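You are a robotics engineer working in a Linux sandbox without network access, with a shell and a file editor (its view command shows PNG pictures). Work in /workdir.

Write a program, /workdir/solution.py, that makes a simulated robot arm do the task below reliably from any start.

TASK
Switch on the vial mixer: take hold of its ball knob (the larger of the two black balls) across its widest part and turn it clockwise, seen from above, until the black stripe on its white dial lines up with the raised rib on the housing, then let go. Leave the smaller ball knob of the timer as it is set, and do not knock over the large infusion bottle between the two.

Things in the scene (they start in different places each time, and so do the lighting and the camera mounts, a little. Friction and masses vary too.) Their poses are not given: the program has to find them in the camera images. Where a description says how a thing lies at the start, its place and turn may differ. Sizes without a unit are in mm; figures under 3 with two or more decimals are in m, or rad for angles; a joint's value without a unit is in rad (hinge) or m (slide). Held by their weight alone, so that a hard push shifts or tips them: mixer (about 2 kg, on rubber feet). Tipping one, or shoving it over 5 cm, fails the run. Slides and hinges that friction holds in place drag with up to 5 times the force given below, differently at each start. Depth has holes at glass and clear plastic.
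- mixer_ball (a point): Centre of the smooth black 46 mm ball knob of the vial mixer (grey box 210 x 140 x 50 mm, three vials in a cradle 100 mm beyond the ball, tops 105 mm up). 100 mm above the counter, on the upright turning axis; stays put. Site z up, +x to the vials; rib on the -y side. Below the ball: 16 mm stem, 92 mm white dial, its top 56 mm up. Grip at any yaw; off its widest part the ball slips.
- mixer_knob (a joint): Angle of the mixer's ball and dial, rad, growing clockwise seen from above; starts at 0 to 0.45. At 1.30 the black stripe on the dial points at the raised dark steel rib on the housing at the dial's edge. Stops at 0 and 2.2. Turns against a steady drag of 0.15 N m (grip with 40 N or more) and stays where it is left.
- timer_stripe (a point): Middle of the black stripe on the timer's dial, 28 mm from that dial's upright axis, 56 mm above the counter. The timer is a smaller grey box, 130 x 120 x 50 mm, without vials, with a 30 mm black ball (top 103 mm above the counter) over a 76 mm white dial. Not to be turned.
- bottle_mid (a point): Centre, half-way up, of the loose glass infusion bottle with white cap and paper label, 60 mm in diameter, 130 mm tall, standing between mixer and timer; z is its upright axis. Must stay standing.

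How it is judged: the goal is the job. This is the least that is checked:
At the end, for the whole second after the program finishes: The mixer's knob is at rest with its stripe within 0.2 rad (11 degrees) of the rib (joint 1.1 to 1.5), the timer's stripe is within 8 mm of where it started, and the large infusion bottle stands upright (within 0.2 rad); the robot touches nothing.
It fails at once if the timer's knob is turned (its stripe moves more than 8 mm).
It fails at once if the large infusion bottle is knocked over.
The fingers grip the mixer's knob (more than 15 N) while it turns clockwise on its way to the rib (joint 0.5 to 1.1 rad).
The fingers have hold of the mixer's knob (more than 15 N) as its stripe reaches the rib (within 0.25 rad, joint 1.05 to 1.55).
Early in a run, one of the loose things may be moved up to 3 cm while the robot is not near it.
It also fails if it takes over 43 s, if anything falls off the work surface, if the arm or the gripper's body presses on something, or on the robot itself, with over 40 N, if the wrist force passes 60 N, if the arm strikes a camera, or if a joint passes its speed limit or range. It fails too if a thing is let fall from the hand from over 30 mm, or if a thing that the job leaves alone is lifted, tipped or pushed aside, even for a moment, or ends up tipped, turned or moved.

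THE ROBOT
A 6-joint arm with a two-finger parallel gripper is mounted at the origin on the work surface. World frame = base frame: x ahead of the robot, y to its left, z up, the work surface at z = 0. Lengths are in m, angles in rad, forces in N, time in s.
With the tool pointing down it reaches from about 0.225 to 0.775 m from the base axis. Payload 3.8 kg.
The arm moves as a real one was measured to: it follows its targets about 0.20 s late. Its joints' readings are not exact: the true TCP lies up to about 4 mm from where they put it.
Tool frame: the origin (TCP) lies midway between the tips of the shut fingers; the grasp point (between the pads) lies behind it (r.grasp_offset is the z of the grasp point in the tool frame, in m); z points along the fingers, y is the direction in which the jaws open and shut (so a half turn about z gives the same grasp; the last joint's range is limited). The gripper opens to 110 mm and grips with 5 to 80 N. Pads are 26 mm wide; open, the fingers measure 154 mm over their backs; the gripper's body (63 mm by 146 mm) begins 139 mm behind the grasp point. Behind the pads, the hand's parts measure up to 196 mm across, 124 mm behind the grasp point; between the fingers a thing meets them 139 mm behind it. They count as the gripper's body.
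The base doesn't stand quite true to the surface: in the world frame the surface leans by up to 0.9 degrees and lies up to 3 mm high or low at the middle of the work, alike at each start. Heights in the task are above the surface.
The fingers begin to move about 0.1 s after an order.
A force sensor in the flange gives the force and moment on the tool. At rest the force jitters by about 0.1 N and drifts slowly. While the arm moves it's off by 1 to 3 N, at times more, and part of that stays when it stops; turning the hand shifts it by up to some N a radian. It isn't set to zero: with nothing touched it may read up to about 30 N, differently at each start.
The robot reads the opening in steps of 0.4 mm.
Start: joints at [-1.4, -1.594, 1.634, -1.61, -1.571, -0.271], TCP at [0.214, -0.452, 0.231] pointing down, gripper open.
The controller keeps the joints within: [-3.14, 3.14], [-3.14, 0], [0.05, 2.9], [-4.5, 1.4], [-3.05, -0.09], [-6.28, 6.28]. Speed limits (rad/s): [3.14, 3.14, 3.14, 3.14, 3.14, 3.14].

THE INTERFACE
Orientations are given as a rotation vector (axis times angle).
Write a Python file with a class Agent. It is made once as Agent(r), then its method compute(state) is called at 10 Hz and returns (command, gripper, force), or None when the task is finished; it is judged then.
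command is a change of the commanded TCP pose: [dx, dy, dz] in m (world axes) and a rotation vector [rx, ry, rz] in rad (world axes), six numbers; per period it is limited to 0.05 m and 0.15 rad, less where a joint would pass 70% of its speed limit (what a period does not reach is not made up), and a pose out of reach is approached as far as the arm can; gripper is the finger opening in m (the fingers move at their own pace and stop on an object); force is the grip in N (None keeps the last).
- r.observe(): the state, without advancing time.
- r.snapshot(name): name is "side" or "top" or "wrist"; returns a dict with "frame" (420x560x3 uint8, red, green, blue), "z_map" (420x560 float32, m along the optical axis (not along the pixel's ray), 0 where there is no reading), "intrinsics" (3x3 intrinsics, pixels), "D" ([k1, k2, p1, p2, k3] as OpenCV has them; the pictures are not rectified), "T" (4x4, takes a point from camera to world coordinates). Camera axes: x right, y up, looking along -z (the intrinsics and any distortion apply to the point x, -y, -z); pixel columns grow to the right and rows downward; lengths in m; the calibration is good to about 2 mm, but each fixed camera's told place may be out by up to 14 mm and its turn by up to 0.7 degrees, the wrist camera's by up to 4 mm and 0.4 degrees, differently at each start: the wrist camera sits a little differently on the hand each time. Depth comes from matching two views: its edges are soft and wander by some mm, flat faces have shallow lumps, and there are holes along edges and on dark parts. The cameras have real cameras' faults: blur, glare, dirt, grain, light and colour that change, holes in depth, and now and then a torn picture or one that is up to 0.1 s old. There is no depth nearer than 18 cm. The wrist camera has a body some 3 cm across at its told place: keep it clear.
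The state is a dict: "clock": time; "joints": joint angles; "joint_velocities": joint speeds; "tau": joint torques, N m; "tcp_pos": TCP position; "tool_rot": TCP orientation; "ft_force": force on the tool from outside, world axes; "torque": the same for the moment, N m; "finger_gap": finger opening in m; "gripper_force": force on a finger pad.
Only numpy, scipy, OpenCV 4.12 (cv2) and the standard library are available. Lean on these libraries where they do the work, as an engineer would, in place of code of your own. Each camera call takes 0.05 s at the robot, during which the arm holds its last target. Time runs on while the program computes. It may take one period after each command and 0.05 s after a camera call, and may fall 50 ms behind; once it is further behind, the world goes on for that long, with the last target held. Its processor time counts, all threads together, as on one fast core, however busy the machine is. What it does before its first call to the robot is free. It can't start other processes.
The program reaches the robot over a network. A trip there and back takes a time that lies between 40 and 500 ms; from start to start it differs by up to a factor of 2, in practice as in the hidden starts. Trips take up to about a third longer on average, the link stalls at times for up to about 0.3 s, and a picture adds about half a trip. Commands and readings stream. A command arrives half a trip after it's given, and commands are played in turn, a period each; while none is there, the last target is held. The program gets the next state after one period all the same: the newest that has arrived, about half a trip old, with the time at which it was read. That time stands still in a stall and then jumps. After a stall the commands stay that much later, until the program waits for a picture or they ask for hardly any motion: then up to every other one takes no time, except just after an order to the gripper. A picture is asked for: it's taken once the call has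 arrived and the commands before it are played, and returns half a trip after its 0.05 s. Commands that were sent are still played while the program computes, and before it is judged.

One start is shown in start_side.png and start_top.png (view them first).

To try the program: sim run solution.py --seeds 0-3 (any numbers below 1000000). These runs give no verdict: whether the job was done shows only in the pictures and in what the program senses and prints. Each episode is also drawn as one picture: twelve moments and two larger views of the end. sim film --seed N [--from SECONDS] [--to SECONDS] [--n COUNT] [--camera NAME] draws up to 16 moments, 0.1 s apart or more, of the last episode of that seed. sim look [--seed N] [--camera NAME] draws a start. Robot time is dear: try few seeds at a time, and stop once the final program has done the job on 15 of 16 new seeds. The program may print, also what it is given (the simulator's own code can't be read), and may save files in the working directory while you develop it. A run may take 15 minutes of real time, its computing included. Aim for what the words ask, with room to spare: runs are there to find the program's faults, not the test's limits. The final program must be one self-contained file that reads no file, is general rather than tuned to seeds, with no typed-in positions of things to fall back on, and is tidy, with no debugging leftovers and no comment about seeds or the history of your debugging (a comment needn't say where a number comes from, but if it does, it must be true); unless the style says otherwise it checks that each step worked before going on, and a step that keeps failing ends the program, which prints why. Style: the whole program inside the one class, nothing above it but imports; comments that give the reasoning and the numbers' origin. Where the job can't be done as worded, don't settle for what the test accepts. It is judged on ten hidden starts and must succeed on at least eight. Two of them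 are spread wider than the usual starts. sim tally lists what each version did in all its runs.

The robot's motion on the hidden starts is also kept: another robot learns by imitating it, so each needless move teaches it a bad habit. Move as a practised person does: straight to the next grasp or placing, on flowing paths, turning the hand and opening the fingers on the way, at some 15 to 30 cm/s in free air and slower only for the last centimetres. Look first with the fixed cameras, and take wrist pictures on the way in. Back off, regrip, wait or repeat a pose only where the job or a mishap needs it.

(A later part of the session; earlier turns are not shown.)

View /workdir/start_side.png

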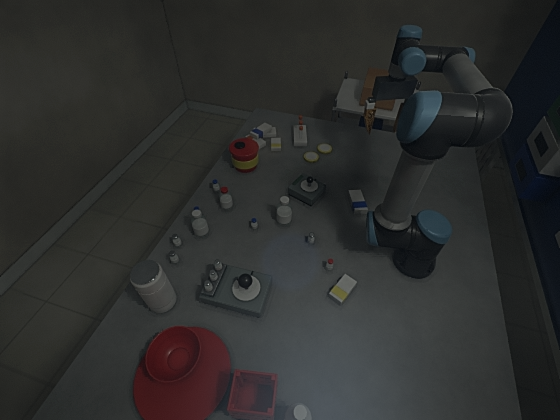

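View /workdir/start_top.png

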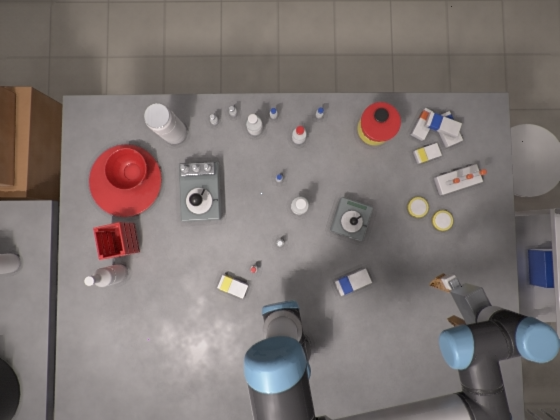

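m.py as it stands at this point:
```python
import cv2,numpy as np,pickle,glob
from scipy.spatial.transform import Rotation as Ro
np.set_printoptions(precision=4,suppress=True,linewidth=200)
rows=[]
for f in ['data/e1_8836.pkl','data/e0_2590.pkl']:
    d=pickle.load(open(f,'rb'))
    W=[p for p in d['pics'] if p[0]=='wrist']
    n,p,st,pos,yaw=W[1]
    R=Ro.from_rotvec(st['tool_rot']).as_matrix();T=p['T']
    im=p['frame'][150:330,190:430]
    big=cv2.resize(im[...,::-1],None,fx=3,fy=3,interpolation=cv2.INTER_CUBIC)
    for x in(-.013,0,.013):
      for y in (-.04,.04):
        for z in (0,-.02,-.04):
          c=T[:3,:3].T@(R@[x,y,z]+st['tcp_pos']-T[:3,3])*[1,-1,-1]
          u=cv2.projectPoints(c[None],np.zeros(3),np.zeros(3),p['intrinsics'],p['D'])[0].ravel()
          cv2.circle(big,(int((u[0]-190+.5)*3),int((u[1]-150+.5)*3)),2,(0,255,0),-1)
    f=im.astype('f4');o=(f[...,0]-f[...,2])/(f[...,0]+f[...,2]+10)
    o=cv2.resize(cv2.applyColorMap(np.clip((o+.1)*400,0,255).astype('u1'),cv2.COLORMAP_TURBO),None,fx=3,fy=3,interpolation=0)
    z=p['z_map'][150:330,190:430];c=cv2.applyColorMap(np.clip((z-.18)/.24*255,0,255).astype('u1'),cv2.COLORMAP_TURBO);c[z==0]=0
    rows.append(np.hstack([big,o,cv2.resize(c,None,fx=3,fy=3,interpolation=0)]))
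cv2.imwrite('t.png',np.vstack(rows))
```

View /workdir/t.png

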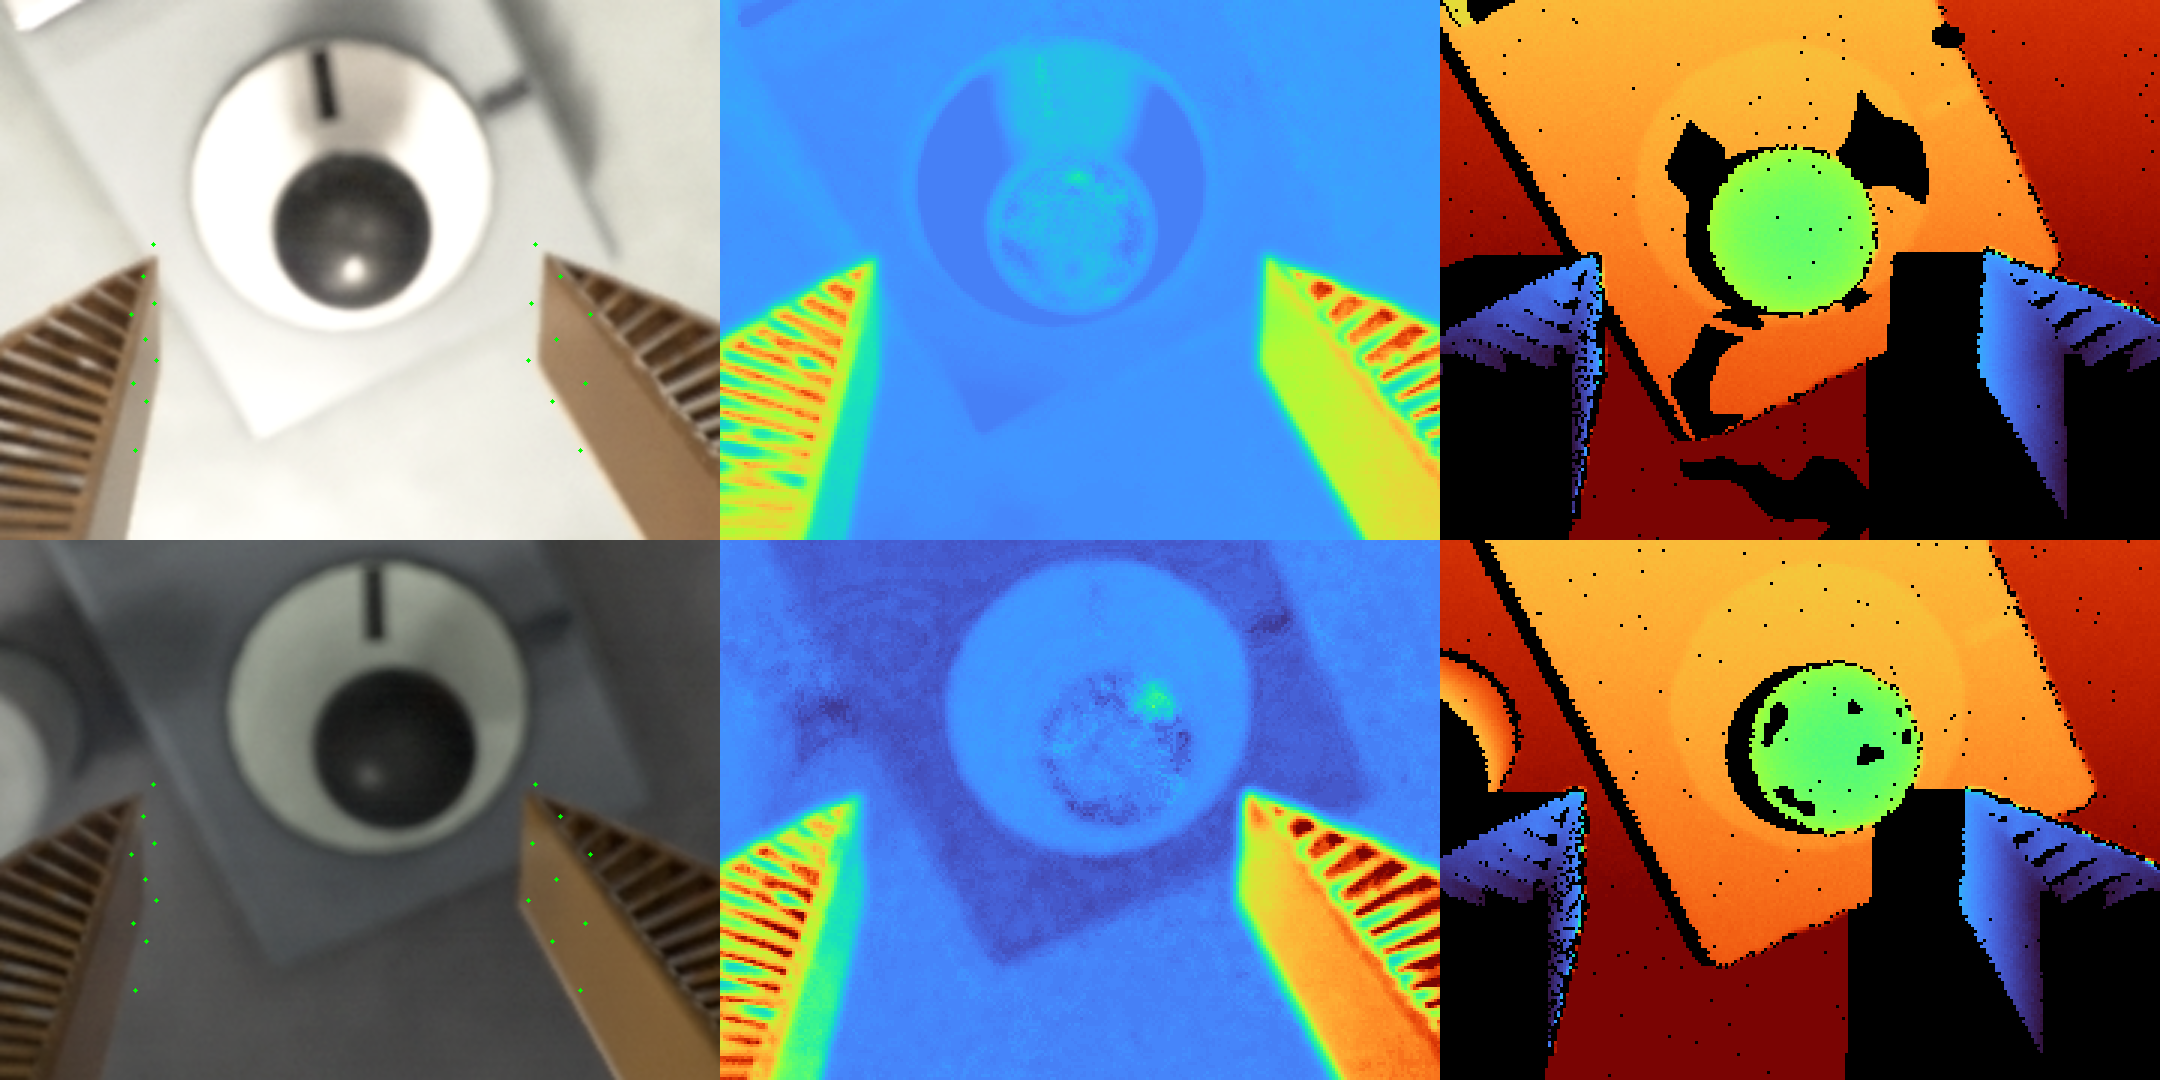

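```bash
cd /workdir; cat > solution.py <<'E'
import cv2
import numpy as np
from scipy.ndimage import map_coordinates
from scipy.optimize import least_squares
from scipy.spatial.transform import Rotation


class Agent:
    """Switches on the vial mixer by turning its ball knob until the stripe meets the rib.

    A fixed camera finds the mixer by its shape, a wrist picture on the way in places the
    ball, stripe and rib exactly, and the hand takes the ball from above and turns about
    its own axis, which is then the knob's. Lengths are in m, angles in rad, forces in N.
    Bearings are anticlockwise from world +x, so a clockwise turn lowers them.
    """

    PERIOD = 0.1

    # The mixer, from the task's description.
    BALL_RADIUS = 0.023
    BALL_HEIGHT = 0.100
    DIAL_HEIGHT = 0.056
    BOX_HALF = (0.105, 0.070)
    KNOB_ON = 1.30
    KNOB_START = (0.0, 0.45)
    KNOB_STOP = 2.2
    # Measured in the depth and colour pictures: how far the box's middle lies from the
    # ball toward the vials, and the stretches of radius that stripe and rib cover.
    BOX_AHEAD = 0.035
    STRIPE_RADII = (0.026, 0.042)
    RIB_RADII = (0.052, 0.066)

    # Fingers: half the pads' 26 mm, and how fast a finger thickens behind its tip
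    # (fitted to wrist pictures).
    PAD_HALF = 0.013
    FINGER_TAPER = 0.30

    # 14 mm of air each side of the ball. The fingers' backs then stay within 60 mm of the
    # axis, inside the box's outline, so they cannot reach the bottle or the vials.
    OPENING = 0.074
    SHUT = 0.030
    # The drag is at most 5 x 0.15 N m; across 46 mm, 70 N holds that down to a friction
    # coefficient of 0.23.
    GRIP = 70.0
    # Fingertip height for looking: 45 mm over the bottle, the tallest thing near the knob.
    LOOK_HEIGHT = 0.175
    # A third of the 0.2 rad allowed: about 3 mm at the dial's edge.
    ALIGNED = 0.07
    TRIES = 3

    def __init__(self, r):
        self.r = r
        self.gap = self.OPENING
        self.state = None
        self.pos = None                    # commanded TCP position
        self.heading = None                # commanded bearing of the hand's camera side
        self.camera_error = np.zeros(3)    # wrist camera, told minus true place, tool frame
        self.steps = self.job()

    def compute(self, state):
        self.state = state
        try:
            command = next(self.steps, None)
        except RuntimeError as why:
            print(f"Stopped: {why}")
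            return None
        return None if command is None else (command, self.gap, self.GRIP)

    # ------------------------------------------------------------------ the job

    def job(self):
        """Yields one command per period until the knob is seen to be set."""
        self.pos = np.array(self.state["tcp_pos"], float)
        camera_side = -self.tool_axes(self.state)[:, 0]
        self.heading = np.arctan2(camera_side[1], camera_side[0])

        ball, yaw = self.find_mixer()
        # With the camera on the stripe's side, neither ball nor fingers hide the stripe or
        # the rib, before or after the turn.
        stripe = yaw - np.pi / 2 + self.KNOB_ON - np.mean(self.KNOB_START)
        yield from self.glide([*ball[:2], self.LOOK_HEIGHT],
                              turn=self.wrap(stripe - self.heading), speed=0.28, ramp=0.6)

        for attempt in range(self.TRIES + 1):
            ball, yaw, to_go = yield from self.look(self.measure_mixer, ball, yaw)
            if abs(to_go) < 1.5 * self.ALIGNED:
                print(f"Done: the stripe is {abs(to_go):.3f} rad from the rib.")
                return
            if attempt == self.TRIES:
                raise RuntimeError(f"the stripe is still {to_go:.2f} rad from the rib "
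                                   f"after {self.TRIES} grasps")
            try:
                yield from self.take_hold(ball)
                yield from self.turn_knob(ball, yaw, to_go)
            except RuntimeError as why:
                print(f"Letting go to look again: {why}")
            yield from self.let_go()

    def take_hold(self, ball):
        """Comes down round the ball and grips it with the pads' middle at its equator."""
        # The tool points down and the grasp point lies behind the TCP (a negative offset).
        yield from self.glide(ball + [0, 0, self.r.grasp_offset], speed=0.16, max_push=20.0)
        # The fingers need some 0.3 s to reach the ball, in which the arm's lag runs out.
        yield from self.hold(1)
        self.gap = self.SHUT
        if not (yield from self.wait_for(self.has_ball)):
            raise RuntimeError(f"no hold on the ball (opening {self.state['finger_gap']:.3f} m)")

    def turn_knob(self, ball, yaw, to_go):
        """Turns clockwise by to_go and, before letting go, makes up for any slip."""
        for _ in range(self.TRIES):
            yield from self.glide(self.pos, turn=-to_go, max_push=30.0)
            yaw, to_go = yield from self.look(self.measure_held_knob, ball, yaw)
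            if not self.has_ball():
                raise RuntimeError("the ball slipped out of the fingers")
            if abs(to_go) < self.ALIGNED:
                return
        raise RuntimeError("the knob does not follow the hand")

    def let_go(self):
        """Opens, and rises to the looking height once the pads are off the ball."""
        self.gap = self.OPENING
        clear = 2 * self.BALL_RADIUS + 0.004
        if not (yield from self.wait_for(lambda: self.state["finger_gap"] > clear)):
            raise RuntimeError("the fingers do not open")
        yield from self.glide([*self.pos[:2], self.LOOK_HEIGHT], speed=0.2)

    def has_ball(self):
        """The pads give a few mm, so the held ball reads a little under its 46 mm."""
        return (self.state["gripper_force"] > 0.7 * self.GRIP
                and 0.036 < self.state["finger_gap"] < 0.049)

    # ------------------------------------------------------------------ motion

    def glide(self, goal, turn=0.0, speed=0.1, ramp=0.4, max_push=np.inf):
        """Moves to goal on one smooth curve, turning the hand by `turn` on the way.

        The curve sets out level and arrives upright, so sideways travel is over before the
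        fingers come down among things. It gives up if the force changes by max_push; the
        sensor's own drift in a move is under 10 N.
        """
        start, goal, heading = self.pos, np.array(goal, float), self.heading
        corner = np.array([goal[0], goal[1], start[2]])
        t = np.linspace(0, 1, 200)[:, None]
        curve = (1 - t) ** 2 * start + 2 * t * (1 - t) * corner + t ** 2 * goal
        arc = np.r_[0, np.cumsum(np.linalg.norm(np.diff(curve, axis=0), axis=1))]

        # Steady pace (the hand turns at up to 1 rad/s) between eased ends.
        periods = int(np.ceil((max(arc[-1] / speed, abs(turn), ramp) + ramp) / self.PERIOD))
        elapsed = (np.arange(periods) + 0.5) * self.PERIOD
        ease = np.minimum(np.minimum(elapsed, elapsed[::-1]) / ramp, 1)
        pace = np.sin(ease * np.pi / 2) ** 2

        resting_force = np.array(self.state["ft_force"])
        for share in np.cumsum(pace) / pace.sum():
            push = np.linalg.norm(self.state["ft_force"] - resting_force)
            if push > max_push:
                raise RuntimeError(f"the hand met a force of {push:.0f} N")
            pos = np.array([np.interp(share * arc[-1], arc, axis) for axis in curve.T])
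            bearing = heading + share * turn
            command = np.r_[pos - self.pos, 0, 0, bearing - self.heading]
            self.pos, self.heading = pos, bearing
            yield command

    def hold(self, periods):
        for _ in range(periods):
            yield np.zeros(6)

    def wait_for(self, condition):
        """Holds until the condition is met; 2.5 s covers the fingers, a trip and a stall."""
        for _ in range(25):
            if condition():
                return True
            yield from self.hold(1)
        return False

    # ------------------------------------------------------------------ looking

    def find_mixer(self):
        """Rough ball place and box bearing from a fixed camera.

        Only depth is used: glare and dirt can wash out even the black ball's colour.
        """
        for name in ("top", "side", "top", "side"):
            # Searched: a square that covers the arm's reach in front of its base.
            ball, yaw, fit = self.match_box(self.point_cloud(self.r.snapshot(name), 1),
                                            np.array([0.45, 0.0]), 0.55, 0.007,
                                            np.arange(-np.pi, np.pi, 0.12))
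            if fit > 0.55:
                return ball, yaw
        raise RuntimeError("the fixed cameras show no mixer")

    def look(self, measure, ball, yaw):
        """Measures in a wrist picture, and takes another if that one will not do."""
        for _ in range(self.TRIES + 1):
            # The arm runs 0.2 s late; at rest, a stale picture is as good as a fresh one.
            yield from self.hold(3)
            picture = self.r.snapshot("wrist")
            self.state = self.r.observe()
            try:
                return measure(picture, ball, yaw)
            except RuntimeError as why:
                fault = why
        raise RuntimeError(f"no usable wrist picture: {fault}")

    def measure_mixer(self, picture, ball, yaw):
        """Ball centre, box bearing and the turn still to make, seen from above the knob."""
        self.calibrate_on_fingers(picture)
        picture = self.corrected(picture)
        points = self.point_cloud(picture, 2)
        ball, yaw, fit = self.match_box(points, ball[:2], 0.22, 0.004,
                                        yaw + np.arange(-0.4, 0.41, 0.025))
        if fit < 0.4:
            raise RuntimeError("the mixer is not under the hand")
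        ball = self.centre_ball(picture, points, ball)
        return ball, yaw, self.read_dial(picture, ball, yaw)

    def measure_held_knob(self, picture, ball, yaw):
        """Box bearing and the turn still to make. The drag may have turned the box too."""
        picture = self.corrected(picture)
        _, yaw, fit = self.match_box(self.point_cloud(picture, 2), ball[:2], 0.22, 0.004,
                                     yaw + np.arange(-0.4, 0.41, 0.025))
        if fit < 0.2:
            raise RuntimeError("the mixer's box is not in view")
        return yaw, self.read_dial(picture, ball, yaw)

    def match_box(self, points, centre, half_width, cell, bearings):
        """Fits the mixer's shape to the height map of a square about `centre`.

        Returns the ball's place, the bearing of the vials from it, and a fit of up to 1.
        The timer's box fills little over half of the outline and so scores far lower.
        """
        points = points[(np.abs(points[:, :2] - centre) < half_width).all(axis=1)]
        plane = self.fit_counter(points)
        height = points[:, 2] - points[:, :2] @ plane[:2] - plane[2]

        size = int(2 * half_width / cell) + 1
        origin = centre - half_width
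        index = ((points[:, :2] - origin) / cell).astype(int) @ [size, 1]
        seen = np.maximum(np.bincount(index, height < 0.14, size * size), 1)

        def share(low, high):
            inside = np.bincount(index, (height > low) & (height < high), size * size)
            return (inside / seen).reshape(size, size).astype(np.float32)

        # Holes in the depth count neither for nor against. 25 mm is half the box's height.
        raised = share(0.025, 0.14) - share(-0.025, 0.025)
        ticks = np.arange(-int(0.18 / cell), int(0.18 / cell) + 1) * cell
        x, y = np.meshgrid(ticks, ticks, indexing="ij")
        disc = (np.hypot(x, y) < self.BALL_RADIUS).astype(np.float32)
        ball_fit = cv2.filter2D(share(0.09, 0.135), -1, disc / disc.sum(),
                                borderType=cv2.BORDER_CONSTANT)

        best = (None, None, -np.inf)
        for yaw in bearings:
            along = x * np.cos(yaw) + y * np.sin(yaw) - self.BOX_AHEAD
            across = y * np.cos(yaw) - x * np.sin(yaw)
            outside = np.maximum(np.abs(along) - self.BOX_HALF[0],
                                 np.abs(across) - self.BOX_HALF[1])
            box = np.clip(0.5 - outside / cell, 0, 1)
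            margin = np.clip(0.5 - (outside - 0.02) / cell, 0, 1) - box
            kernel = (box / box.sum() - margin / margin.sum()).astype(np.float32)
            fit = 0.4 * cv2.filter2D(raised, -1, kernel, borderType=cv2.BORDER_CONSTANT)
            _, peak, _, (column, row) = cv2.minMaxLoc(fit + 0.2 * ball_fit)
            if peak > best[2]:
                xy = origin + (np.array([row, column]) + 0.5) * cell
                best = (np.r_[xy, xy @ plane[:2] + plane[2] + self.BALL_HEIGHT], yaw, peak)
        return best

    @staticmethod
    def fit_counter(points):
        """The counter as z = a x + b y + c, fitted to ever closer points."""
        points = points[::5]
        design = np.c_[points[:, :2], np.ones(len(points))]
        plane = np.zeros(3)
        for band in (0.035, 0.015, 0.008, 0.005):
            near = np.abs(points[:, 2] - design @ plane) < band
            if near.sum() < 100:
                raise RuntimeError("the counter does not show in the depth")
            plane = np.linalg.lstsq(design[near], points[near, 2], rcond=None)[0]
        return plane

    def centre_ball(self, picture, points, ball):
        """Refines the ball's centre from its dark outline against the white dial."""
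        pixel = self.project(picture, ball)
        depth = (picture["T"][:3, 3] - ball) @ picture["T"][:3, 2]
        radius = picture["intrinsics"][0, 0] * self.BALL_RADIUS / depth
        around = np.linspace(0, 2 * np.pi, 60, endpoint=False)
        outline = pixel + radius * np.c_[np.cos(around), np.sin(around)]
        shift, fit = self.match_outline(-self.grey(picture), [outline], 14)
        if fit < 0.4:
            raise RuntimeError("the ball's outline is not clear")
        return self.cast(picture, pixel + shift, ball[2])

    def calibrate_on_fingers(self, picture):
        """Finds the wrist camera's sideways error from where it sees the orange fingertips.

        Left in, that error (up to 4 mm and 0.4 degrees) puts the grip off centre, and the
        fingers would drag the mixer along as they close and turn.
        """
        axes, tcp = self.tool_axes(self.state), np.array(self.state["tcp_pos"])
        if np.linalg.norm(tcp - self.pos) > 0.003:
            raise RuntimeError("the arm has not reached its target")
        inner, w, back = self.state["finger_gap"] / 2, self.PAD_HALF, 0.06
        outer = inner + self.FINGER_TAPER * back
        wedge = np.array([[-w, inner, 0], [w, inner, 0], [w, inner, -back],
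                          [w, outer, -back], [-w, outer, -back]])
        outlines = [self.project(picture, tcp + (wedge * [1, side, 1]) @ axes.T)
                    for side in (1, -1)]
        red, _, blue = cv2.split(cv2.GaussianBlur(picture["frame"], (0, 0), 0.8).astype(np.float32))
        orange = (red - blue) / (red + blue + 10)
        # The grey surroundings show the light's own colour; the cap flattens the ribbing.
        orange = np.clip(orange - np.median(orange), 0, 0.2)
        pixel = self.project(picture, tcp)
        shift, fit = self.match_outline(orange, outlines, 14, last_row=int(pixel[1]) + 45)
        if fit > 0.5:
            self.camera_error = axes.T @ (self.cast(picture, pixel + shift, tcp[2]) - tcp)
        else:
            print("The fingertips are not clear; the wrist camera's place is left as it is.")

    def read_dial(self, picture, ball, yaw):
        """The clockwise turn that would bring the stripe to the rib."""
        grey = np.log(self.grey(picture) + 8)
        axis = ball - [0, 0, self.BALL_HEIGHT - self.DIAL_HEIGHT]
        # The rib is on the box's -y side. Steel on grey paint can be too faint to see,
        # and then the box's outline alone gives its bearing.
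        rib = yaw - np.pi / 2
        seen, contrast = self.find_dark_spoke(picture, grey, axis, self.RIB_RADII,
                                              rib - 0.12, rib + 0.12)
        if contrast > 0.05:
            rib = seen
        stripe, contrast = self.find_dark_spoke(picture, grey, axis, self.STRIPE_RADII,
                                                rib + self.KNOB_ON - self.KNOB_STOP,
                                                rib + self.KNOB_ON + 0.2)
        if contrast < 0.12:
            raise RuntimeError("the stripe is not clear")
        return stripe - rib

    def find_dark_spoke(self, picture, grey, axis, radii, first, last):
        """Bearing and contrast of the best dark radial line between two bearings.

        A line must be darker than both its sides, which rules out the edges of shadows.
        """
        bearings = np.arange(first, last, 0.005)
        out = np.c_[np.cos(bearings), np.sin(bearings), np.zeros(len(bearings))][:, None]
        sideways = np.cross([0, 0, 1], out)
        spokes = axis + np.linspace(*radii, 12)[:, None] * out

        def brightness(*offsets):
            pixels = self.project(picture, np.array([spokes + d * sideways for d in offsets]))
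            values = map_coordinates(grey, [pixels[..., 1], pixels[..., 0]], order=1,
                                     mode="nearest")
            return values.mean(axis=(0, 2))

        middle = brightness(-0.002, 0, 0.002)
        left, right = brightness(0.006, 0.008), brightness(-0.006, -0.008)
        contrast = np.minimum(left, right) - middle
        best = contrast.argmax()
        return bearings[best], contrast[best]

    # ------------------------------------------------------------------ picture geometry

    @staticmethod
    def match_outline(image, outlines, reach, last_row=None):
        """Pixel shift, within `reach`, that lays convex outlines on bright shapes; and its fit."""
        mask = np.zeros(image.shape, np.uint8)
        for outline in outlines:
            # Drawn in sixteenths of a pixel.
            hull = cv2.convexHull(np.round(outline * 16).astype(np.int32))
            cv2.fillConvexPoly(mask, hull, 255, cv2.LINE_AA, 4)
        corners = np.vstack(outlines)
        left, top = np.maximum(corners.min(axis=0).astype(int) - 8, reach)
        right, bottom = np.minimum(corners.max(axis=0).astype(int) + 8,
                                   np.array(image.shape[::-1]) - reach)
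        bottom = bottom if last_row is None else min(bottom, last_row)

        def edges(plane):
            plane = plane.astype(np.float32)
            return cv2.GaussianBlur(plane, (0, 0), 1) - cv2.GaussianBlur(plane, (0, 0), 3)

        window = edges(image)[top - reach:bottom + reach, left - reach:right + reach]
        fit = cv2.matchTemplate(window, edges(mask)[top:bottom, left:right], cv2.TM_CCOEFF_NORMED)
        fine = cv2.resize(fit, None, fx=5, fy=5, interpolation=cv2.INTER_CUBIC)
        _, peak, _, place = cv2.minMaxLoc(fine)
        return (np.array(place) - 2) / 5 - reach, peak

    def corrected(self, picture):
        """The wrist picture with the camera put where the fingertips say it is."""
        pose = np.array(picture["T"])
        pose[:3, 3] -= self.tool_axes(self.state) @ self.camera_error
        return {**picture, "T": pose}

    @staticmethod
    def rays(picture, pixels):
        """World directions through pixels, scaled to a depth of 1."""
        flat = cv2.undistortPoints(np.array(pixels, float).reshape(-1, 1, 2),
                                   picture["intrinsics"], picture["D"])[:, 0]
        return np.c_[flat[:, 0], -flat[:, 1], -np.ones(len(flat))] @ picture["T"][:3, :3].T

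    def point_cloud(self, picture, stride):
        depth = picture["z_map"][::stride, ::stride]
        rows, columns = np.nonzero(depth > 0)
        if len(rows) == 0:
            raise RuntimeError("the picture has no depth")
        rays = self.rays(picture, np.c_[columns, rows] * stride)
        return picture["T"][:3, 3] + rays * depth[rows, columns, None]

    def cast(self, picture, pixel, z):
        """The point at height z that a pixel shows."""
        eye, ray = picture["T"][:3, 3], self.rays(picture, pixel)[0]
        return eye + ray * (z - eye[2]) / ray[2]

    @staticmethod
    def project(picture, points):
        local = (points - picture["T"][:3, 3]) @ picture["T"][:3, :3] * [1, -1, -1]
        pixels, _ = cv2.projectPoints(local.reshape(-1, 3), np.zeros(3), np.zeros(3),
                                      picture["intrinsics"], picture["D"])
        return pixels.reshape(*points.shape[:-1], 2)

    @staticmethod
    def grey(picture):
        return cv2.cvtColor(picture["frame"], cv2.COLOR_RGB2GRAY).astype(np.float32)

    @staticmethod
    def tool_axes(state):
        return Rotation.from_rotvec(np.array(state["tool_rot"])).as_matrix()

    @staticmethod
    def wrap(angle):
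        return (angle + np.pi) % (2 * np.pi) - np.pi
E
cat > off.py <<'E'
import pickle,numpy as np,cv2,time,sys
from solution import Agent
from scipy.optimize import least_squares
np.set_printoptions(precision=4,suppress=True,linewidth=200)
class A(Agent):
    def match_box(s,*a):
        t=time.process_time();r=super().match_box(*a);print('   box',r[0],'%.3f fit %.2f t %.2f'%(r[1],r[2],time.process_time()-t));return r
    def match_outline(s,*a,**k):
        r=Agent.match_outline(*a,**k);print('   outl',r[0],'%.2f'%r[1]);return r
    def find_dark_spoke(s,*a):
        r=super().find_dark_spoke(*a);print('   spoke %.3f c %.2f (mid %.3f)'%(*r,(a[-1]+a[-2])/2));return r
    def centre_ball(s,p,P,b):
        r=super().centre_ball(p,P,b)
        Q=P[(np.linalg.norm(P-b,axis=1)<.032)&(P[:,2]>b[2]+.005)]
        c=least_squares(lambda c:np.linalg.norm(Q-c,axis=1)-.023,b,loss='cauchy',f_scale=.002).x
        print('   ball',r,'sphere-sil',(c-r)*1000,len(Q));return r
if __name__=='__main__':
  cv2.setNumThreads(1)
  for f in ['data/e1_8836.pkl','data/e0_2590.pkl']:
    d=pickle.load(open(f,'rb'));a=A(None);P=d['pics']
    for i in (1,0):
        b,y,_=a.match_box(a.point_cloud(P[i][1],1),np.array([.45,0]),.55,.007,np.arange(-np.pi,np.pi,.12))
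    a.state=P[3][2];a.pos=P[3][3]
    for a.FINGER_TAPER in(.2,.25,.3,.35,.4,.45,.5): a.calibrate_on_fingers(P[3][1]);print(a.FINGER_TAPER,a.camera_error)
    del a.FINGER_TAPER
    for i in (3,4,5,6,7):
        print(i);a.state=P[i][2];a.pos=P[i][3]
        if i in(3,7): r=a.measure_mixer(P[i][1],b,y);b,y=r[:2];print(r,a.camera_error)
        else: print(a.measure_held_knob(P[i][1],b,y))
E
python3 off.py
```

```text
   box [0.5195 0.1605 0.0876] -0.382 fit 0.64 t 0.33
   box [0.5405 0.1675 0.1011] -0.502 fit 0.84 t 0.31
   outl [ 3.2 -1.6] 0.21
The fingertips are not clear; the wrist camera's place is left as it is.
0.2 [0. 0. 0.]
   outl [ 2.8 -2.4] 0.21
The fingertips are not clear; the wrist camera's place is left as it is.
0.25 [0. 0. 0.]
   outl [ 2.6 -3.2] 0.26
The fingertips are not clear; the wrist camera's place is left as it is.
0.3 [0. 0. 0.]
   outl [ 2.8 -1.6] 0.33
The fingertips are not clear; the wrist camera's place is left as it is.
0.35 [0. 0. 0.]
   outl [2.8 0.4] 0.44
The fingertips are not clear; the wrist camera's place is left as it is.
0.4 [0. 0. 0.]
   outl [3.4 2.4] 0.50
The fingertips are not clear; the wrist camera's place is left as it is.
0.45 [0. 0. 0.]
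   outl [3.6 3.8] 0.46
The fingertips are not clear; the wrist camera's place is left as it is.
0.5 [0. 0. 0.]
3
   outl [ 2.6 -3.2] 0.26
The fingertips are not clear; the wrist camera's place is left as it is.
   box [0.5305 0.1615 0.1022] -0.452 fit 0.68 t 0.05
   outl [1.4 1.6] 0.44
   ball [0.5287 0.1619 0.1022] sphere-sil [-0.7836  0.8102  0.6225] 560
   spoke -2.002 c 0.50 (mid -2.022)
   spoke -0.782 c 0.88 (mid -1.702)
(array([0.5287, 0.1619, 0.1022]), np.float64(-0.4515926535897904), np.float64(1.219999999999955)) [0. 0. 0.]
4
   box [0.5267 0.1599 0.1024] -0.452 fit 0.59 t 0.05
   spoke -1.987 c 0.50 (mid -2.022)
   spoke -0.792 c 0.87 (mid -1.687)
(np.float64(-0.45159265358979006), np.float64(1.194999999999955))
5
   box [0.5307 0.1559 0.1024] -0.452 fit 0.58 t 0.04
   spoke -1.997 c 0.51 (mid -2.022)
   spoke -0.817 c 0.97 (mid -1.697)
(np.float64(-0.45159265358979006), np.float64(1.1799999999999553))
6
   box [0.5227 0.1639 0.1024] -0.477 fit 0.55 t 0.05
   spoke -2.037 c 0.44 (mid -2.047)
   spoke -1.797 c 0.90 (mid -1.737)
(np.float64(-0.4765926535897901), np.float64(0.2399999999999758))
7
   outl [ 2.6 -2.4] 0.29
The fingertips are not clear; the wrist camera's place is left as it is.
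   box [0.5227 0.1639 0.1023] -0.477 fit 0.65 t 0.05
   outl [-6.4 -0.4] 0.39
Traceback (most recent call last):
  File "/workdir/off.py", line 28, in <module>
    if i in(3,7): r=a.measure_mixer(P[i][1],b,y);b,y=r[:2];print(r,a.camera_error)
                    ~~~~~~~~~~~~~~~^^^^^^^^^^^^^
  File "/workdir/solution.py", line 215, in measure_mixer
    ball = self.centre_ball(picture, points, ball)
  File "/workdir/off.py", line 13, in centre_ball
    r=super().centre_ball(p,P,b)
  File "/workdir/solution.py", line 292, in centre_ball
    raise RuntimeError("the ball's outline is not clear")
RuntimeError: the ball's outline is not clear
```

```bash
cd /workdir; cat > m.py <<'E'
import pickle,numpy as np,cv2
from solution import Agent
tiles=[]
class A(Agent):
    def match_outline(s,im,out,reach,**k):
        r=Agent.match_outline(im,out,reach,**k);print(r)
        g=cv2.normalize(im,None,0,255,cv2.NORM_MINMAX).astype('u1')[150:330,160:440]
        g=cv2.cvtColor(cv2.resize(g,None,fx=3,fy=3,interpolation=0),cv2.COLOR_GRAY2BGR)
        for o in out: cv2.polylines(g,[cv2.convexHull(((o+r[0]-[160,150]+.5)*3).astype('i4'))],1,(0,0,255))
        tiles.append(g);return r[0],1
for f in ['data/e1_8836.pkl','data/e0_2590.pkl']:
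    d=pickle.load(open(f,'rb'));a=A(None);P=d['pics'];a.FINGER_TAPER=.45
    b,y,_=a.match_box(a.point_cloud(P[0][1],1),np.array([.45,0]),.55,.007,np.arange(-np.pi,np.pi,.12))
    a.state=P[3][2];a.pos=P[3][3];a.measure_mixer(P[3][1],b,y)
cv2.imwrite('t.png',np.vstack([np.hstack(tiles[:2]),np.hstack(tiles[2:])]))
E
python3 m.py
```

View /workdir/t.png

```text
(array([3.4, 2.4]), 0.49888426065444946)
(array([2.6, 2.4]), 0.4353264570236206)
(array([-3.6,  0.6]), 0.6629601716995239)
(array([-0.6,  2.4]), 0.6482527256011963)
```

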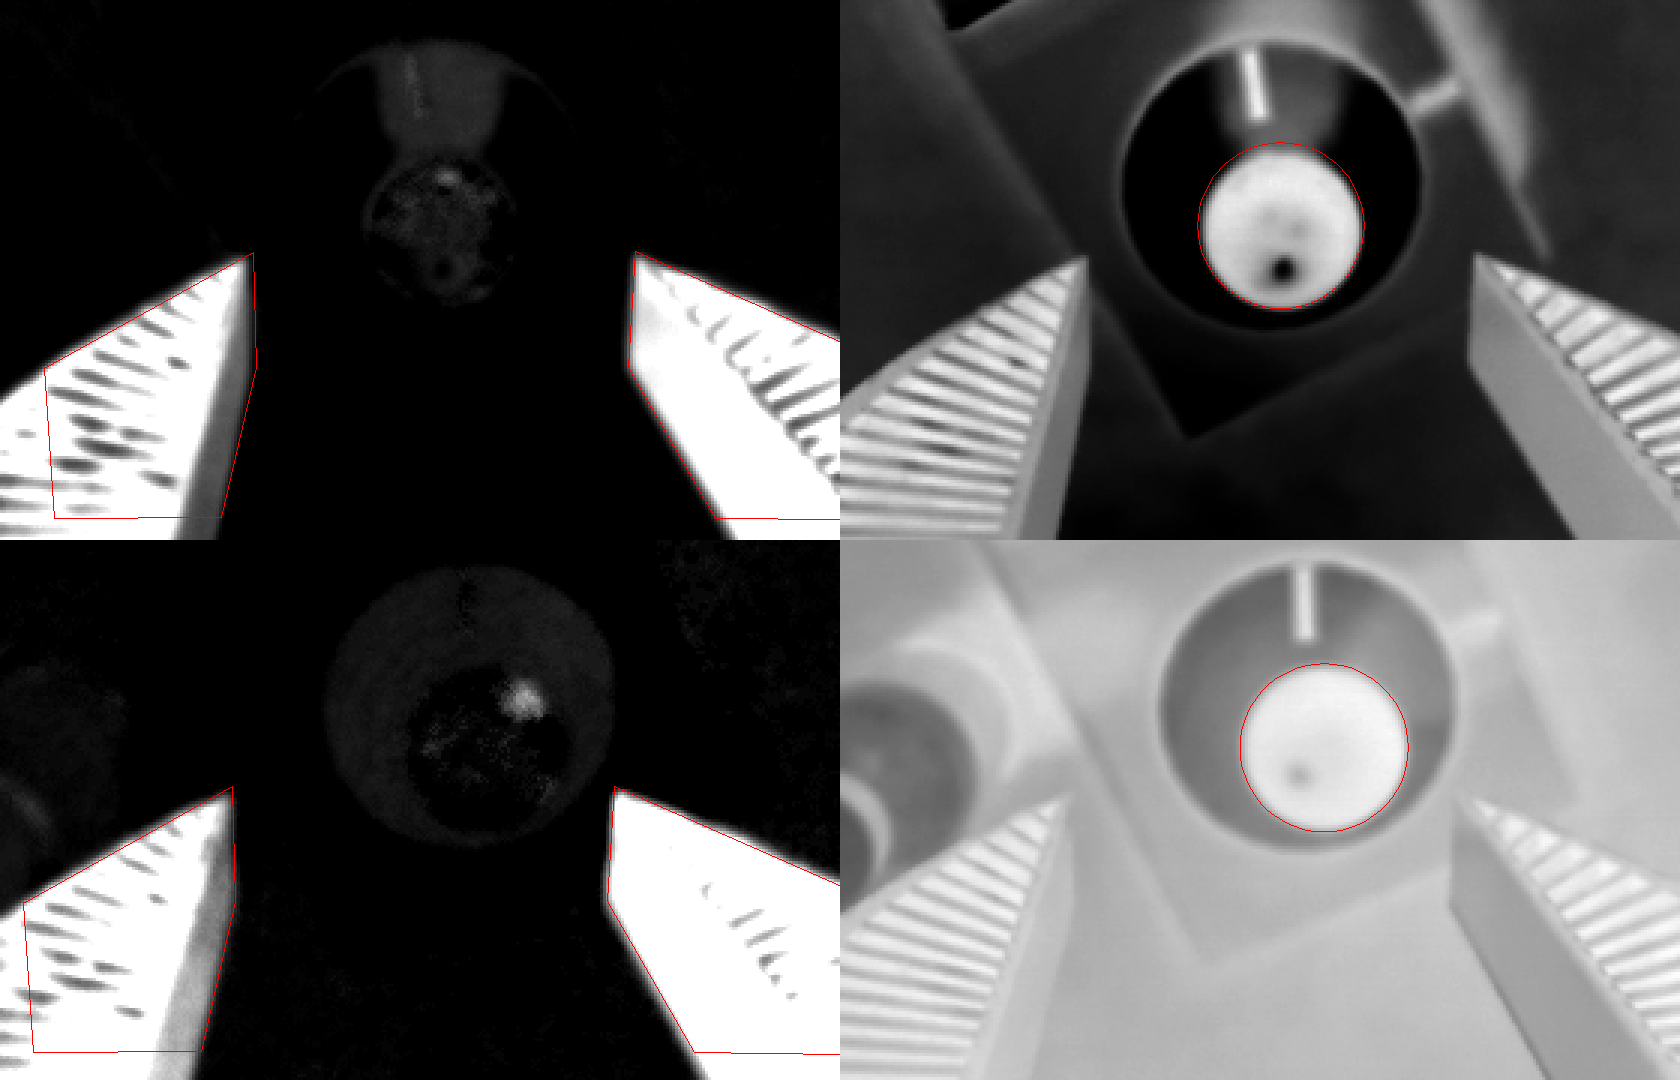

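```bash
cd /workdir; python3 - <<'E'
s=open('solution.py').read()
a=s.index('    def centre_ball');b=s.index('    def calibrate_on_fingers')
s=s[:a]+'''    def centre_ball(self, picture, ball):
        """Refines the ball's centre from its dark outline against the white dial.

        The circle's radius is left free, as glare from the dial eats into the outline.
        """
        grey = cv2.GaussianBlur(self.grey(picture), (0, 0), 1.0)
        depth = (picture["T"][:3, 3] - ball) @ picture["T"][:3, 2]
        radius = picture["intrinsics"][0, 0] * self.BALL_RADIUS / depth
        circle = np.r_[self.project(picture, ball), radius]
        around = np.linspace(0, 2 * np.pi, 72, endpoint=False)
        out = np.c_[np.cos(around), np.sin(around)]
        for reach in (10, 4):    # pixels searched either side of the expected outline
            radii = circle[2] + np.arange(-reach, reach, 0.25)
            spokes = circle[:2] + radii[:, None] * out[:, None]
            rise = np.gradient(self.sample(grey, spokes), axis=1)
            edge = spokes[np.arange(len(out)), rise.argmax(axis=1)]
            fit = least_squares(lambda c: np.linalg.norm(edge - c[:2], axis=1) - c[2], circle,
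                                loss="cauchy")
            circle = fit.x
        if np.mean(np.abs(fit.fun) < 1.2) < 0.6 or abs(circle[2] / radius - 1) > 0.15:
            raise RuntimeError("the ball's outline is not clear")
        return self.cast(picture, circle[:2], ball[2])

'''+s[b:]
s=s.replace('FINGER_TAPER = 0.30','FINGER_TAPER = 0.45').replace('self.PAD_HALF, 0.06','self.PAD_HALF, 0.08')
s=s.replace('''        points = self.point_cloud(picture, 2)
        ball, yaw, fit = self.match_box(points, ball[:2], 0.22, 0.004,''','''        ball, yaw, fit = self.match_box(self.point_cloud(picture, 2), ball[:2], 0.22, 0.004,''').replace('centre_ball(picture, points, ball)','centre_ball(picture, ball)')
s=s.replace('''            values = map_coordinates(grey, [pixels[..., 1], pixels[..., 0]], order=1,
                                     mode="nearest")
            return values.mean(axis=(0, 2))''','''            return self.sample(grey, pixels).mean(axis=(0, 2))''')
s=s.replace('''    @staticmethod
    def grey(''','''    @staticmethod
    def sample(image, pixels):
        return map_coordinates(image, [pixels[..., 1], pixels[..., 0]], order=1, mode="nearest")

    @staticmethod
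    def grey(''')
s=s.replace('match_outline(orange, outlines, 14, last_row=int(pixel[1]) + 45)','match_outline(orange, outlines, 14, int(pixel[1]) + 35)').replace('reach, last_row=None','reach, last_row').replace('bottom = bottom if last_row is None else min(bottom, last_row)','bottom = min(bottom, last_row)')
s=s.replace('if fit > 0.5:\n            self.camera','if fit > 0.4:\n            self.camera')
open('solution.py','w').write(s)
s=open('off.py').read()
s=s.replace('def centre_ball(s,p,P,b):','def centre_ball(s,p,b):').replace('r=super().centre_ball(p,P,b)','r=super().centre_ball(p,b);P=s.point_cloud(p,2)').replace('(.2,.25,.3,.35,.4,.45,.5)','(.4,.43,.45,.47,.5)')
open('off.py','w').write(s)
E
python3 off.py
```

```text
   box [0.5195 0.1605 0.0876] -0.382 fit 0.64 t 0.29
   box [0.5405 0.1675 0.1011] -0.502 fit 0.84 t 0.29
   outl [3.2 0.4] 0.59
0.4 [ 0.0003 -0.002  -0.    ]
   outl [3.4 1.8] 0.61
0.43 [ 0.0012 -0.0022 -0.    ]
   outl [3.4 2.6] 0.58
0.45 [ 0.0018 -0.0022 -0.    ]
   outl [3.4 3.4] 0.53
0.47 [ 0.0023 -0.0022 -0.    ]
   outl [3.6 4.2] 0.44
0.5 [ 0.0028 -0.0023 -0.    ]
3
   outl [3.4 2.6] 0.58
   box [0.5345 0.1615 0.1022] -0.452 fit 0.67 t 0.04
   ball [0.5305 0.1627 0.1022] sphere-sil [ 0.2484 -0.1324  0.6271] 560
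   spoke -1.982 c 0.50 (mid -2.022)
   spoke -0.782 c 0.90 (mid -1.682)
(array([0.5305, 0.1627, 0.1022]), np.float64(-0.4515926535897904), np.float64(1.1999999999999553)) [ 0.0018 -0.0022 -0.    ]
4
   box [0.5325 0.1607 0.1024] -0.477 fit 0.59 t 0.04
   spoke -1.967 c 0.52 (mid -2.047)
   spoke -0.787 c 0.88 (mid -1.667)
(np.float64(-0.4765926535897901), np.float64(1.1799999999999558))
5
   box [0.5325 0.1567 0.1024] -0.452 fit 0.58 t 0.04
   spoke -1.972 c 0.51 (mid -2.022)
   spoke -0.812 c 0.99 (mid -1.672)
(np.float64(-0.45159265358979006), np.float64(1.1599999999999557))
6
   box [0.5245 0.1607 0.1024] -0.477 fit 0.55 t 0.04
   spoke -2.022 c 0.38 (mid -2.047)
   spoke -1.792 c 0.89 (mid -1.722)
(np.float64(-0.4765926535897901), np.float64(0.229999999999976))
7
   outl [2.6 3. ] 0.56
   box [0.5245 0.1607 0.1023] -0.477 fit 0.65 t 0.04
   ball [0.5282 0.161  0.1023] sphere-sil [-0.0357 -0.4546  0.6441] 575
   spoke -2.012 c 0.49 (mid -2.047)
   spoke -1.732 c 0.60 (mid -1.712)
(array([0.5282, 0.161 , 0.1023]), np.float64(-0.4765926535897901), np.float64(0.27999999999997494)) [ 0.002  -0.0017 -0.    ]
   box [ 0.7925 -0.3085  0.0909] -1.222 fit 0.51 t 0.27
   box [ 0.5475 -0.2035  0.0925] 0.698 fit 0.81 t 0.30
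   outl [-3.8 -1.4] 0.69
0.4 [-0.0009  0.0024  0.    ]
   outl [-3.6  0.2] 0.73
0.43 [0.0001 0.0023 0.    ]
   outl [-3.6  0.8] 0.71
0.45 [0.0005 0.0023 0.    ]
   outl [-3.6  1.6] 0.66
0.47 [ 0.0011  0.0023 -0.    ]
   outl [-3.6  2.4] 0.57
0.5 [ 0.0016  0.0023 -0.    ]
3
   outl [-3.6  0.8] 0.71
   box [ 0.5615 -0.2175  0.1046] 0.723 fit 0.71 t 0.04
   ball [ 0.5593 -0.2177  0.1046] sphere-sil [0.2029 0.4377 0.2072] 519
   spoke -0.837 c 0.28 (mid -0.847)
   spoke 0.323 c 0.86 (mid -0.537)
(array([ 0.5593, -0.2177,  0.1046]), np.float64(0.7234073464102106), np.float64(1.1599999999999557)) [0.0005 0.0023 0.    ]
4
   box [ 0.5613 -0.2197  0.1045] 0.698 fit 0.60 t 0.04
   spoke -0.827 c 0.32 (mid -0.872)
   spoke 0.303 c 1.02 (mid -0.527)
(np.float64(0.698407346410211), np.float64(1.1299999999999566))
5
   box [ 0.5653 -0.2157  0.1044] 0.723 fit 0.58 t 0.04
   spoke -0.812 c 0.28 (mid -0.847)
   spoke 0.373 c 0.86 (mid -0.512)
(np.float64(0.723407346410211), np.float64(1.1849999999999552))
6
   box [ 0.5573 -0.2197  0.1045] 0.698 fit 0.55 t 0.04
   spoke -0.837 c 0.23 (mid -0.872)
   spoke -0.642 c 0.97 (mid -0.537)
(np.float64(0.698407346410211), np.float64(0.19499999999997653))
7
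   outl [-3.4  0.8] 0.68
   box [ 0.5573 -0.2157  0.1045] 0.673 fit 0.64 t 0.04
   ball [ 0.5591 -0.2153  0.1045] sphere-sil [ 0.3111 -0.1077  0.3588] 550
   spoke -0.857 c 0.23 (mid -0.897)
   spoke -0.692 c 0.90 (mid -0.557)
(array([ 0.5591, -0.2153,  0.1045]), np.float64(0.6734073464102109), np.float64(0.16499999999997716)) [ 0.0005  0.0022 -0.    ]
```

```bash
cd /workdir; python3 - <<'E'
s=open('solution.py').read()
s=s.replace('FINGER_TAPER = 0.45','FINGER_TAPER = 0.43')
a=s.index('        seen = np.maximum');b=s.index('        ticks = ')
s=s[:a]+'''
        def count(low, high):
            # Blurred a little, to bridge the gaps between a distant camera's points.
            cells = np.bincount(index, (height > low) & (height < high), size * size)
            return cv2.GaussianBlur(cells.reshape(size, size).astype(np.float32), (0, 0), 0.7)

        # Height bands: counter, box top (50 mm) with dial and cradle, ball top (123 mm).
        # Holes in the depth and anything higher, such as the hand, count for nothing.
        seen = np.maximum(count(-0.025, 0.14), 0.2)
        raised = (count(0.025, 0.08) - count(-0.025, 0.025)) / seen
        ball_high = count(0.09, 0.135) / seen
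'''+s[b:]
s=s.replace('''cv2.filter2D(share(0.09, 0.135), -1, disc / disc.sum(),
                                borderType=cv2.BORDER_CONSTANT)''','cv2.filter2D(ball_high, -1, disc / disc.sum(), borderType=cv2.BORDER_CONSTANT)')
open('solution.py','w').write(s)
E
python3 off.py | grep -E "box|spoke"
cat > tail.py <<'E'


import pickle, time
Base = Agent
class Rec:
    def __init__(s, r): s.r=r; s.pics=[]; s.grasp_offset=r.grasp_offset
    def observe(s): return s.r.observe()
    def snapshot(s, n):
        p=s.r.snapshot(n); s.pics.append([n,p,s.r.observe(),s.a.pos.copy()]); print('snap',n,'%.2f'%s.pics[-1][2]['clock']); return p
class Agent(Base):
    def __init__(s, r):
        np.set_printoptions(precision=4,suppress=True)
        super().__init__(Rec(r)); s.r.a=s; s.log=[]
    def compute(s, st):
        c=super().compute(st)
        s.log.append((st,s.pos.copy(),s.heading,s.gap))
        if c is None:
            fn='data/r%05d.pkl'%int(abs(s.log[0][0]['joint_velocities'][:3]).sum()*1e8%1e5); print(fn)
            pickle.dump(dict(log=s.log,pics=s.r.pics),open(fn,'wb'))
        return c
    def match_box(s,*a):
        r=super().match_box(*a);print('  box',r[0],'%.3f fit %.2f'%(r[1],r[2]));return r
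    def match_outline(s,*a,**k):
        r=Base.match_outline(*a,**k);print('  fingers',r[0],'%.2f'%r[1]);return r
    def find_dark_spoke(s,*a):
        r=super().find_dark_spoke(*a);print('  spoke %.3f c %.2f (mid %.3f)'%(*r,(a[-1]+a[-2])/2));return r
    def centre_ball(s,p,b):
        r=super().centre_ball(p,b);print('  ball',r);return r
E
cat solution.py tail.py > dev.py; sim run dev.py --seeds 2-5
```

```text
   box [0.5265 0.1535 0.0874] -0.382 fit 0.60 t 0.31
   box [0.5405 0.1675 0.1011] -0.502 fit 0.76 t 0.31
   box [0.5345 0.1615 0.1022] -0.427 fit 0.68 t 0.04
   spoke -1.982 c 0.50 (mid -1.997)
   spoke -0.782 c 0.90 (mid -1.682)
   box [0.5322 0.1571 0.1024] -0.427 fit 0.57 t 0.05
   spoke -1.967 c 0.52 (mid -1.997)
   spoke -0.787 c 0.88 (mid -1.667)
   box [0.5322 0.1571 0.1024] -0.427 fit 0.58 t 0.05
   spoke -1.972 c 0.51 (mid -1.997)
   spoke -0.812 c 0.99 (mid -1.672)
   box [0.5242 0.1611 0.1024] -0.502 fit 0.54 t 0.04
   spoke -2.012 c 0.39 (mid -2.072)
   spoke -1.772 c 0.90 (mid -1.712)
   box [0.5282 0.1651 0.1022] -0.552 fit 0.64 t 0.04
   spoke -2.012 c 0.49 (mid -2.122)
   spoke -1.732 c 0.60 (mid -1.712)
   box [0.4845 0.2935 0.0918] -1.462 fit 0.48 t 0.30
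   box [ 0.5475 -0.2035  0.0925] 0.698 fit 0.73 t 0.30
   box [ 0.5575 -0.2175  0.1046] 0.748 fit 0.70 t 0.05
   spoke -0.837 c 0.28 (mid -0.822)
   spoke 0.323 c 0.86 (mid -0.537)
   box [ 0.5609 -0.2158  0.1044] 0.698 fit 0.58 t 0.05
   spoke -0.827 c 0.31 (mid -0.872)
   spoke 0.303 c 1.02 (mid -0.527)
   box [ 0.5649 -0.2158  0.1044] 0.723 fit 0.58 t 0.05
   spoke -0.812 c 0.28 (mid -0.847)
   spoke 0.373 c 0.86 (mid -0.512)
   box [ 0.5569 -0.2198  0.1045] 0.698 fit 0.54 t 0.05
   spoke -0.832 c 0.23 (mid -0.872)
   spoke -0.632 c 0.96 (mid -0.532)
   box [ 0.5569 -0.2118  0.1045] 0.623 fit 0.64 t 0.05
   spoke -0.857 c 0.23 (mid -0.947)
   spoke -0.692 c 0.90 (mid -0.557)
seed 2: ran (11.42 s, 0.35 s of it while the program computed)
  peaks (forces smoothed over 0.04 s; joint_speed as a share of its limit): {'wrist_N': 5.01, 'joint_speed': 0.3}
  printed:
    snap top 0.23
      box [0.5195 0.2865 0.1099] -0.142 fit 0.75
    snap wrist 4.38
      fingers [2.  2.8] 0.58
      box [0.5095 0.2845 0.1012] -0.192 fit 0.69
      ball [0.5069 0.2833 0.1012]
      spoke -1.747 c 0.44 (mid -1.762)
      spoke -0.712 c 0.80 (mid -1.447)
    snap wrist 8.11
      box [0.5049 0.2813 0.1012] -0.242 fit 0.54
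      spoke -1.762 c 0.38 (mid -1.812)
      spoke -1.722 c 0.69 (mid -1.462)
    snap wrist 9.99
      fingers [2.8 3.6] 0.50
      box [0.5089 0.2853 0.1012] -0.292 fit 0.64
      ball [0.5077 0.2827 0.1012]
      spoke -1.802 c 0.32 (mid -1.862)
      spoke -1.742 c 0.60 (mid -1.502)
    Done: the stripe is 0.060 rad from the rib.
    data/r36524.pkl
seed 3: ran (9.71 s, 0.35 s of it while the program computed)
  peaks (forces smoothed over 0.04 s; joint_speed as a share of its limit): {'wrist_N': 4.09, 'joint_speed': 0.3}
  printed:
    snap top 0.17
      box [ 0.5475 -0.2175  0.1052] 0.338 fit 0.73
    snap wrist 3.05
      fingers [ 0.8 -3. ] 0.78
      box [ 0.5415 -0.2035  0.106 ] 0.363 fit 0.68
      ball [ 0.5423 -0.2015  0.106 ]
      spoke -1.272 c 0.58 (mid -1.207)
      spoke -0.417 c 0.93 (mid -0.972)
    snap wrist 6.48
      box [ 0.5403 -0.2035  0.1058] 0.263 fit 0.55
      spoke -1.277 c 0.51 (mid -1.307)
      spoke -1.262 c 0.74 (mid -0.977)
    snap wrist 8.26
      fingers [ 0.6 -2.6] 0.76
      box [ 0.5403 -0.1995  0.1059] 0.238 fit 0.66
      ball [ 0.5429 -0.2012  0.1059]
      spoke -1.287 c 0.50 (mid -1.332)
      spoke -1.262 c 0.83 (mid -0.987)
    Done: the stripe is 0.025 rad from the rib.
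    data/r13129.pkl
seed 4: ran (10.64 s, 0.36 s of it while the program computed)
  peaks (forces smoothed over 0.04 s; joint_speed as a share of its limit): {'wrist_N': 5.52, 'joint_speed': 0.3}
  printed:
    snap top 0.12
      box [0.5405 0.1605 0.089 ] -0.262 fit 0.76
    snap wrist 3.97
      fingers [ 1.4 -5.6] 0.67
      box [0.5505 0.1585 0.0988] -0.237 fit 0.70
      ball [0.5483 0.1586 0.0988]
      spoke -1.817 c 0.33 (mid -1.807)
      spoke -0.957 c 0.91 (mid -1.517)
    snap wrist 7.49
      box [0.5463 0.1566 0.0988] -0.287 fit 0.54
      spoke -1.822 c 0.43 (mid -1.857)
      spoke -1.762 c 1.15 (mid -1.522)
    snap wrist 9.23
      fingers [ 0.6 -6.2] 0.65
      box [0.5503 0.1606 0.0988] -0.362 fit 0.66
      ball [0.5488 0.1592 0.0988]
      spoke -1.842 c 0.40 (mid -1.932)
      spoke -1.802 c 0.98 (mid -1.542)
    Done: the stripe is 0.040 rad from the rib.
    data/r86442.pkl
seed 5: ran (9.16 s, 0.37 s of it while the program computed)
  peaks (forces smoothed over 0.04 s; joint_speed as a share of its limit): {'wrist_N': 9.03, 'joint_speed': 0.3}
  printed:
    snap top 0.12
      box [ 0.4425 -0.3015  0.0944] -0.382 fit 0.74
    snap wrist 2.48
      fingers [ 2.4 -8.6] 0.71
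      box [ 0.4445 -0.2995  0.1047] -0.407 fit 0.69
      ball [ 0.444  -0.297   0.1047]
      spoke -1.982 c 0.54 (mid -1.977)
      spoke -0.857 c 0.98 (mid -1.682)
    snap wrist 6.02
      box [ 0.442  -0.295   0.1044] -0.482 fit 0.54
      spoke -1.962 c 0.39 (mid -2.052)
      spoke -1.907 c 1.33 (mid -1.662)
    snap wrist 7.74
      fingers [ 2.2 -9.2] 0.74
      box [ 0.446  -0.295   0.1047] -0.507 fit 0.64
      ball [ 0.4449 -0.2963  0.1047]
      spoke -1.982 c 0.53 (mid -2.077)
      spoke -1.932 c 0.92 (mid -1.682)
    Done: the stripe is 0.050 rad from the rib.
    data/r20160.pkl
seed 2 drawn, picture: /workdir/pics/film_7_2.png
seed 3 drawn, picture: /workdir/pics/film_7_3.png
seed 4 drawn, picture: /workdir/pics/film_7_4.png
seed 5 drawn, picture: /workdir/pics/film_7_5.png
4 run
```

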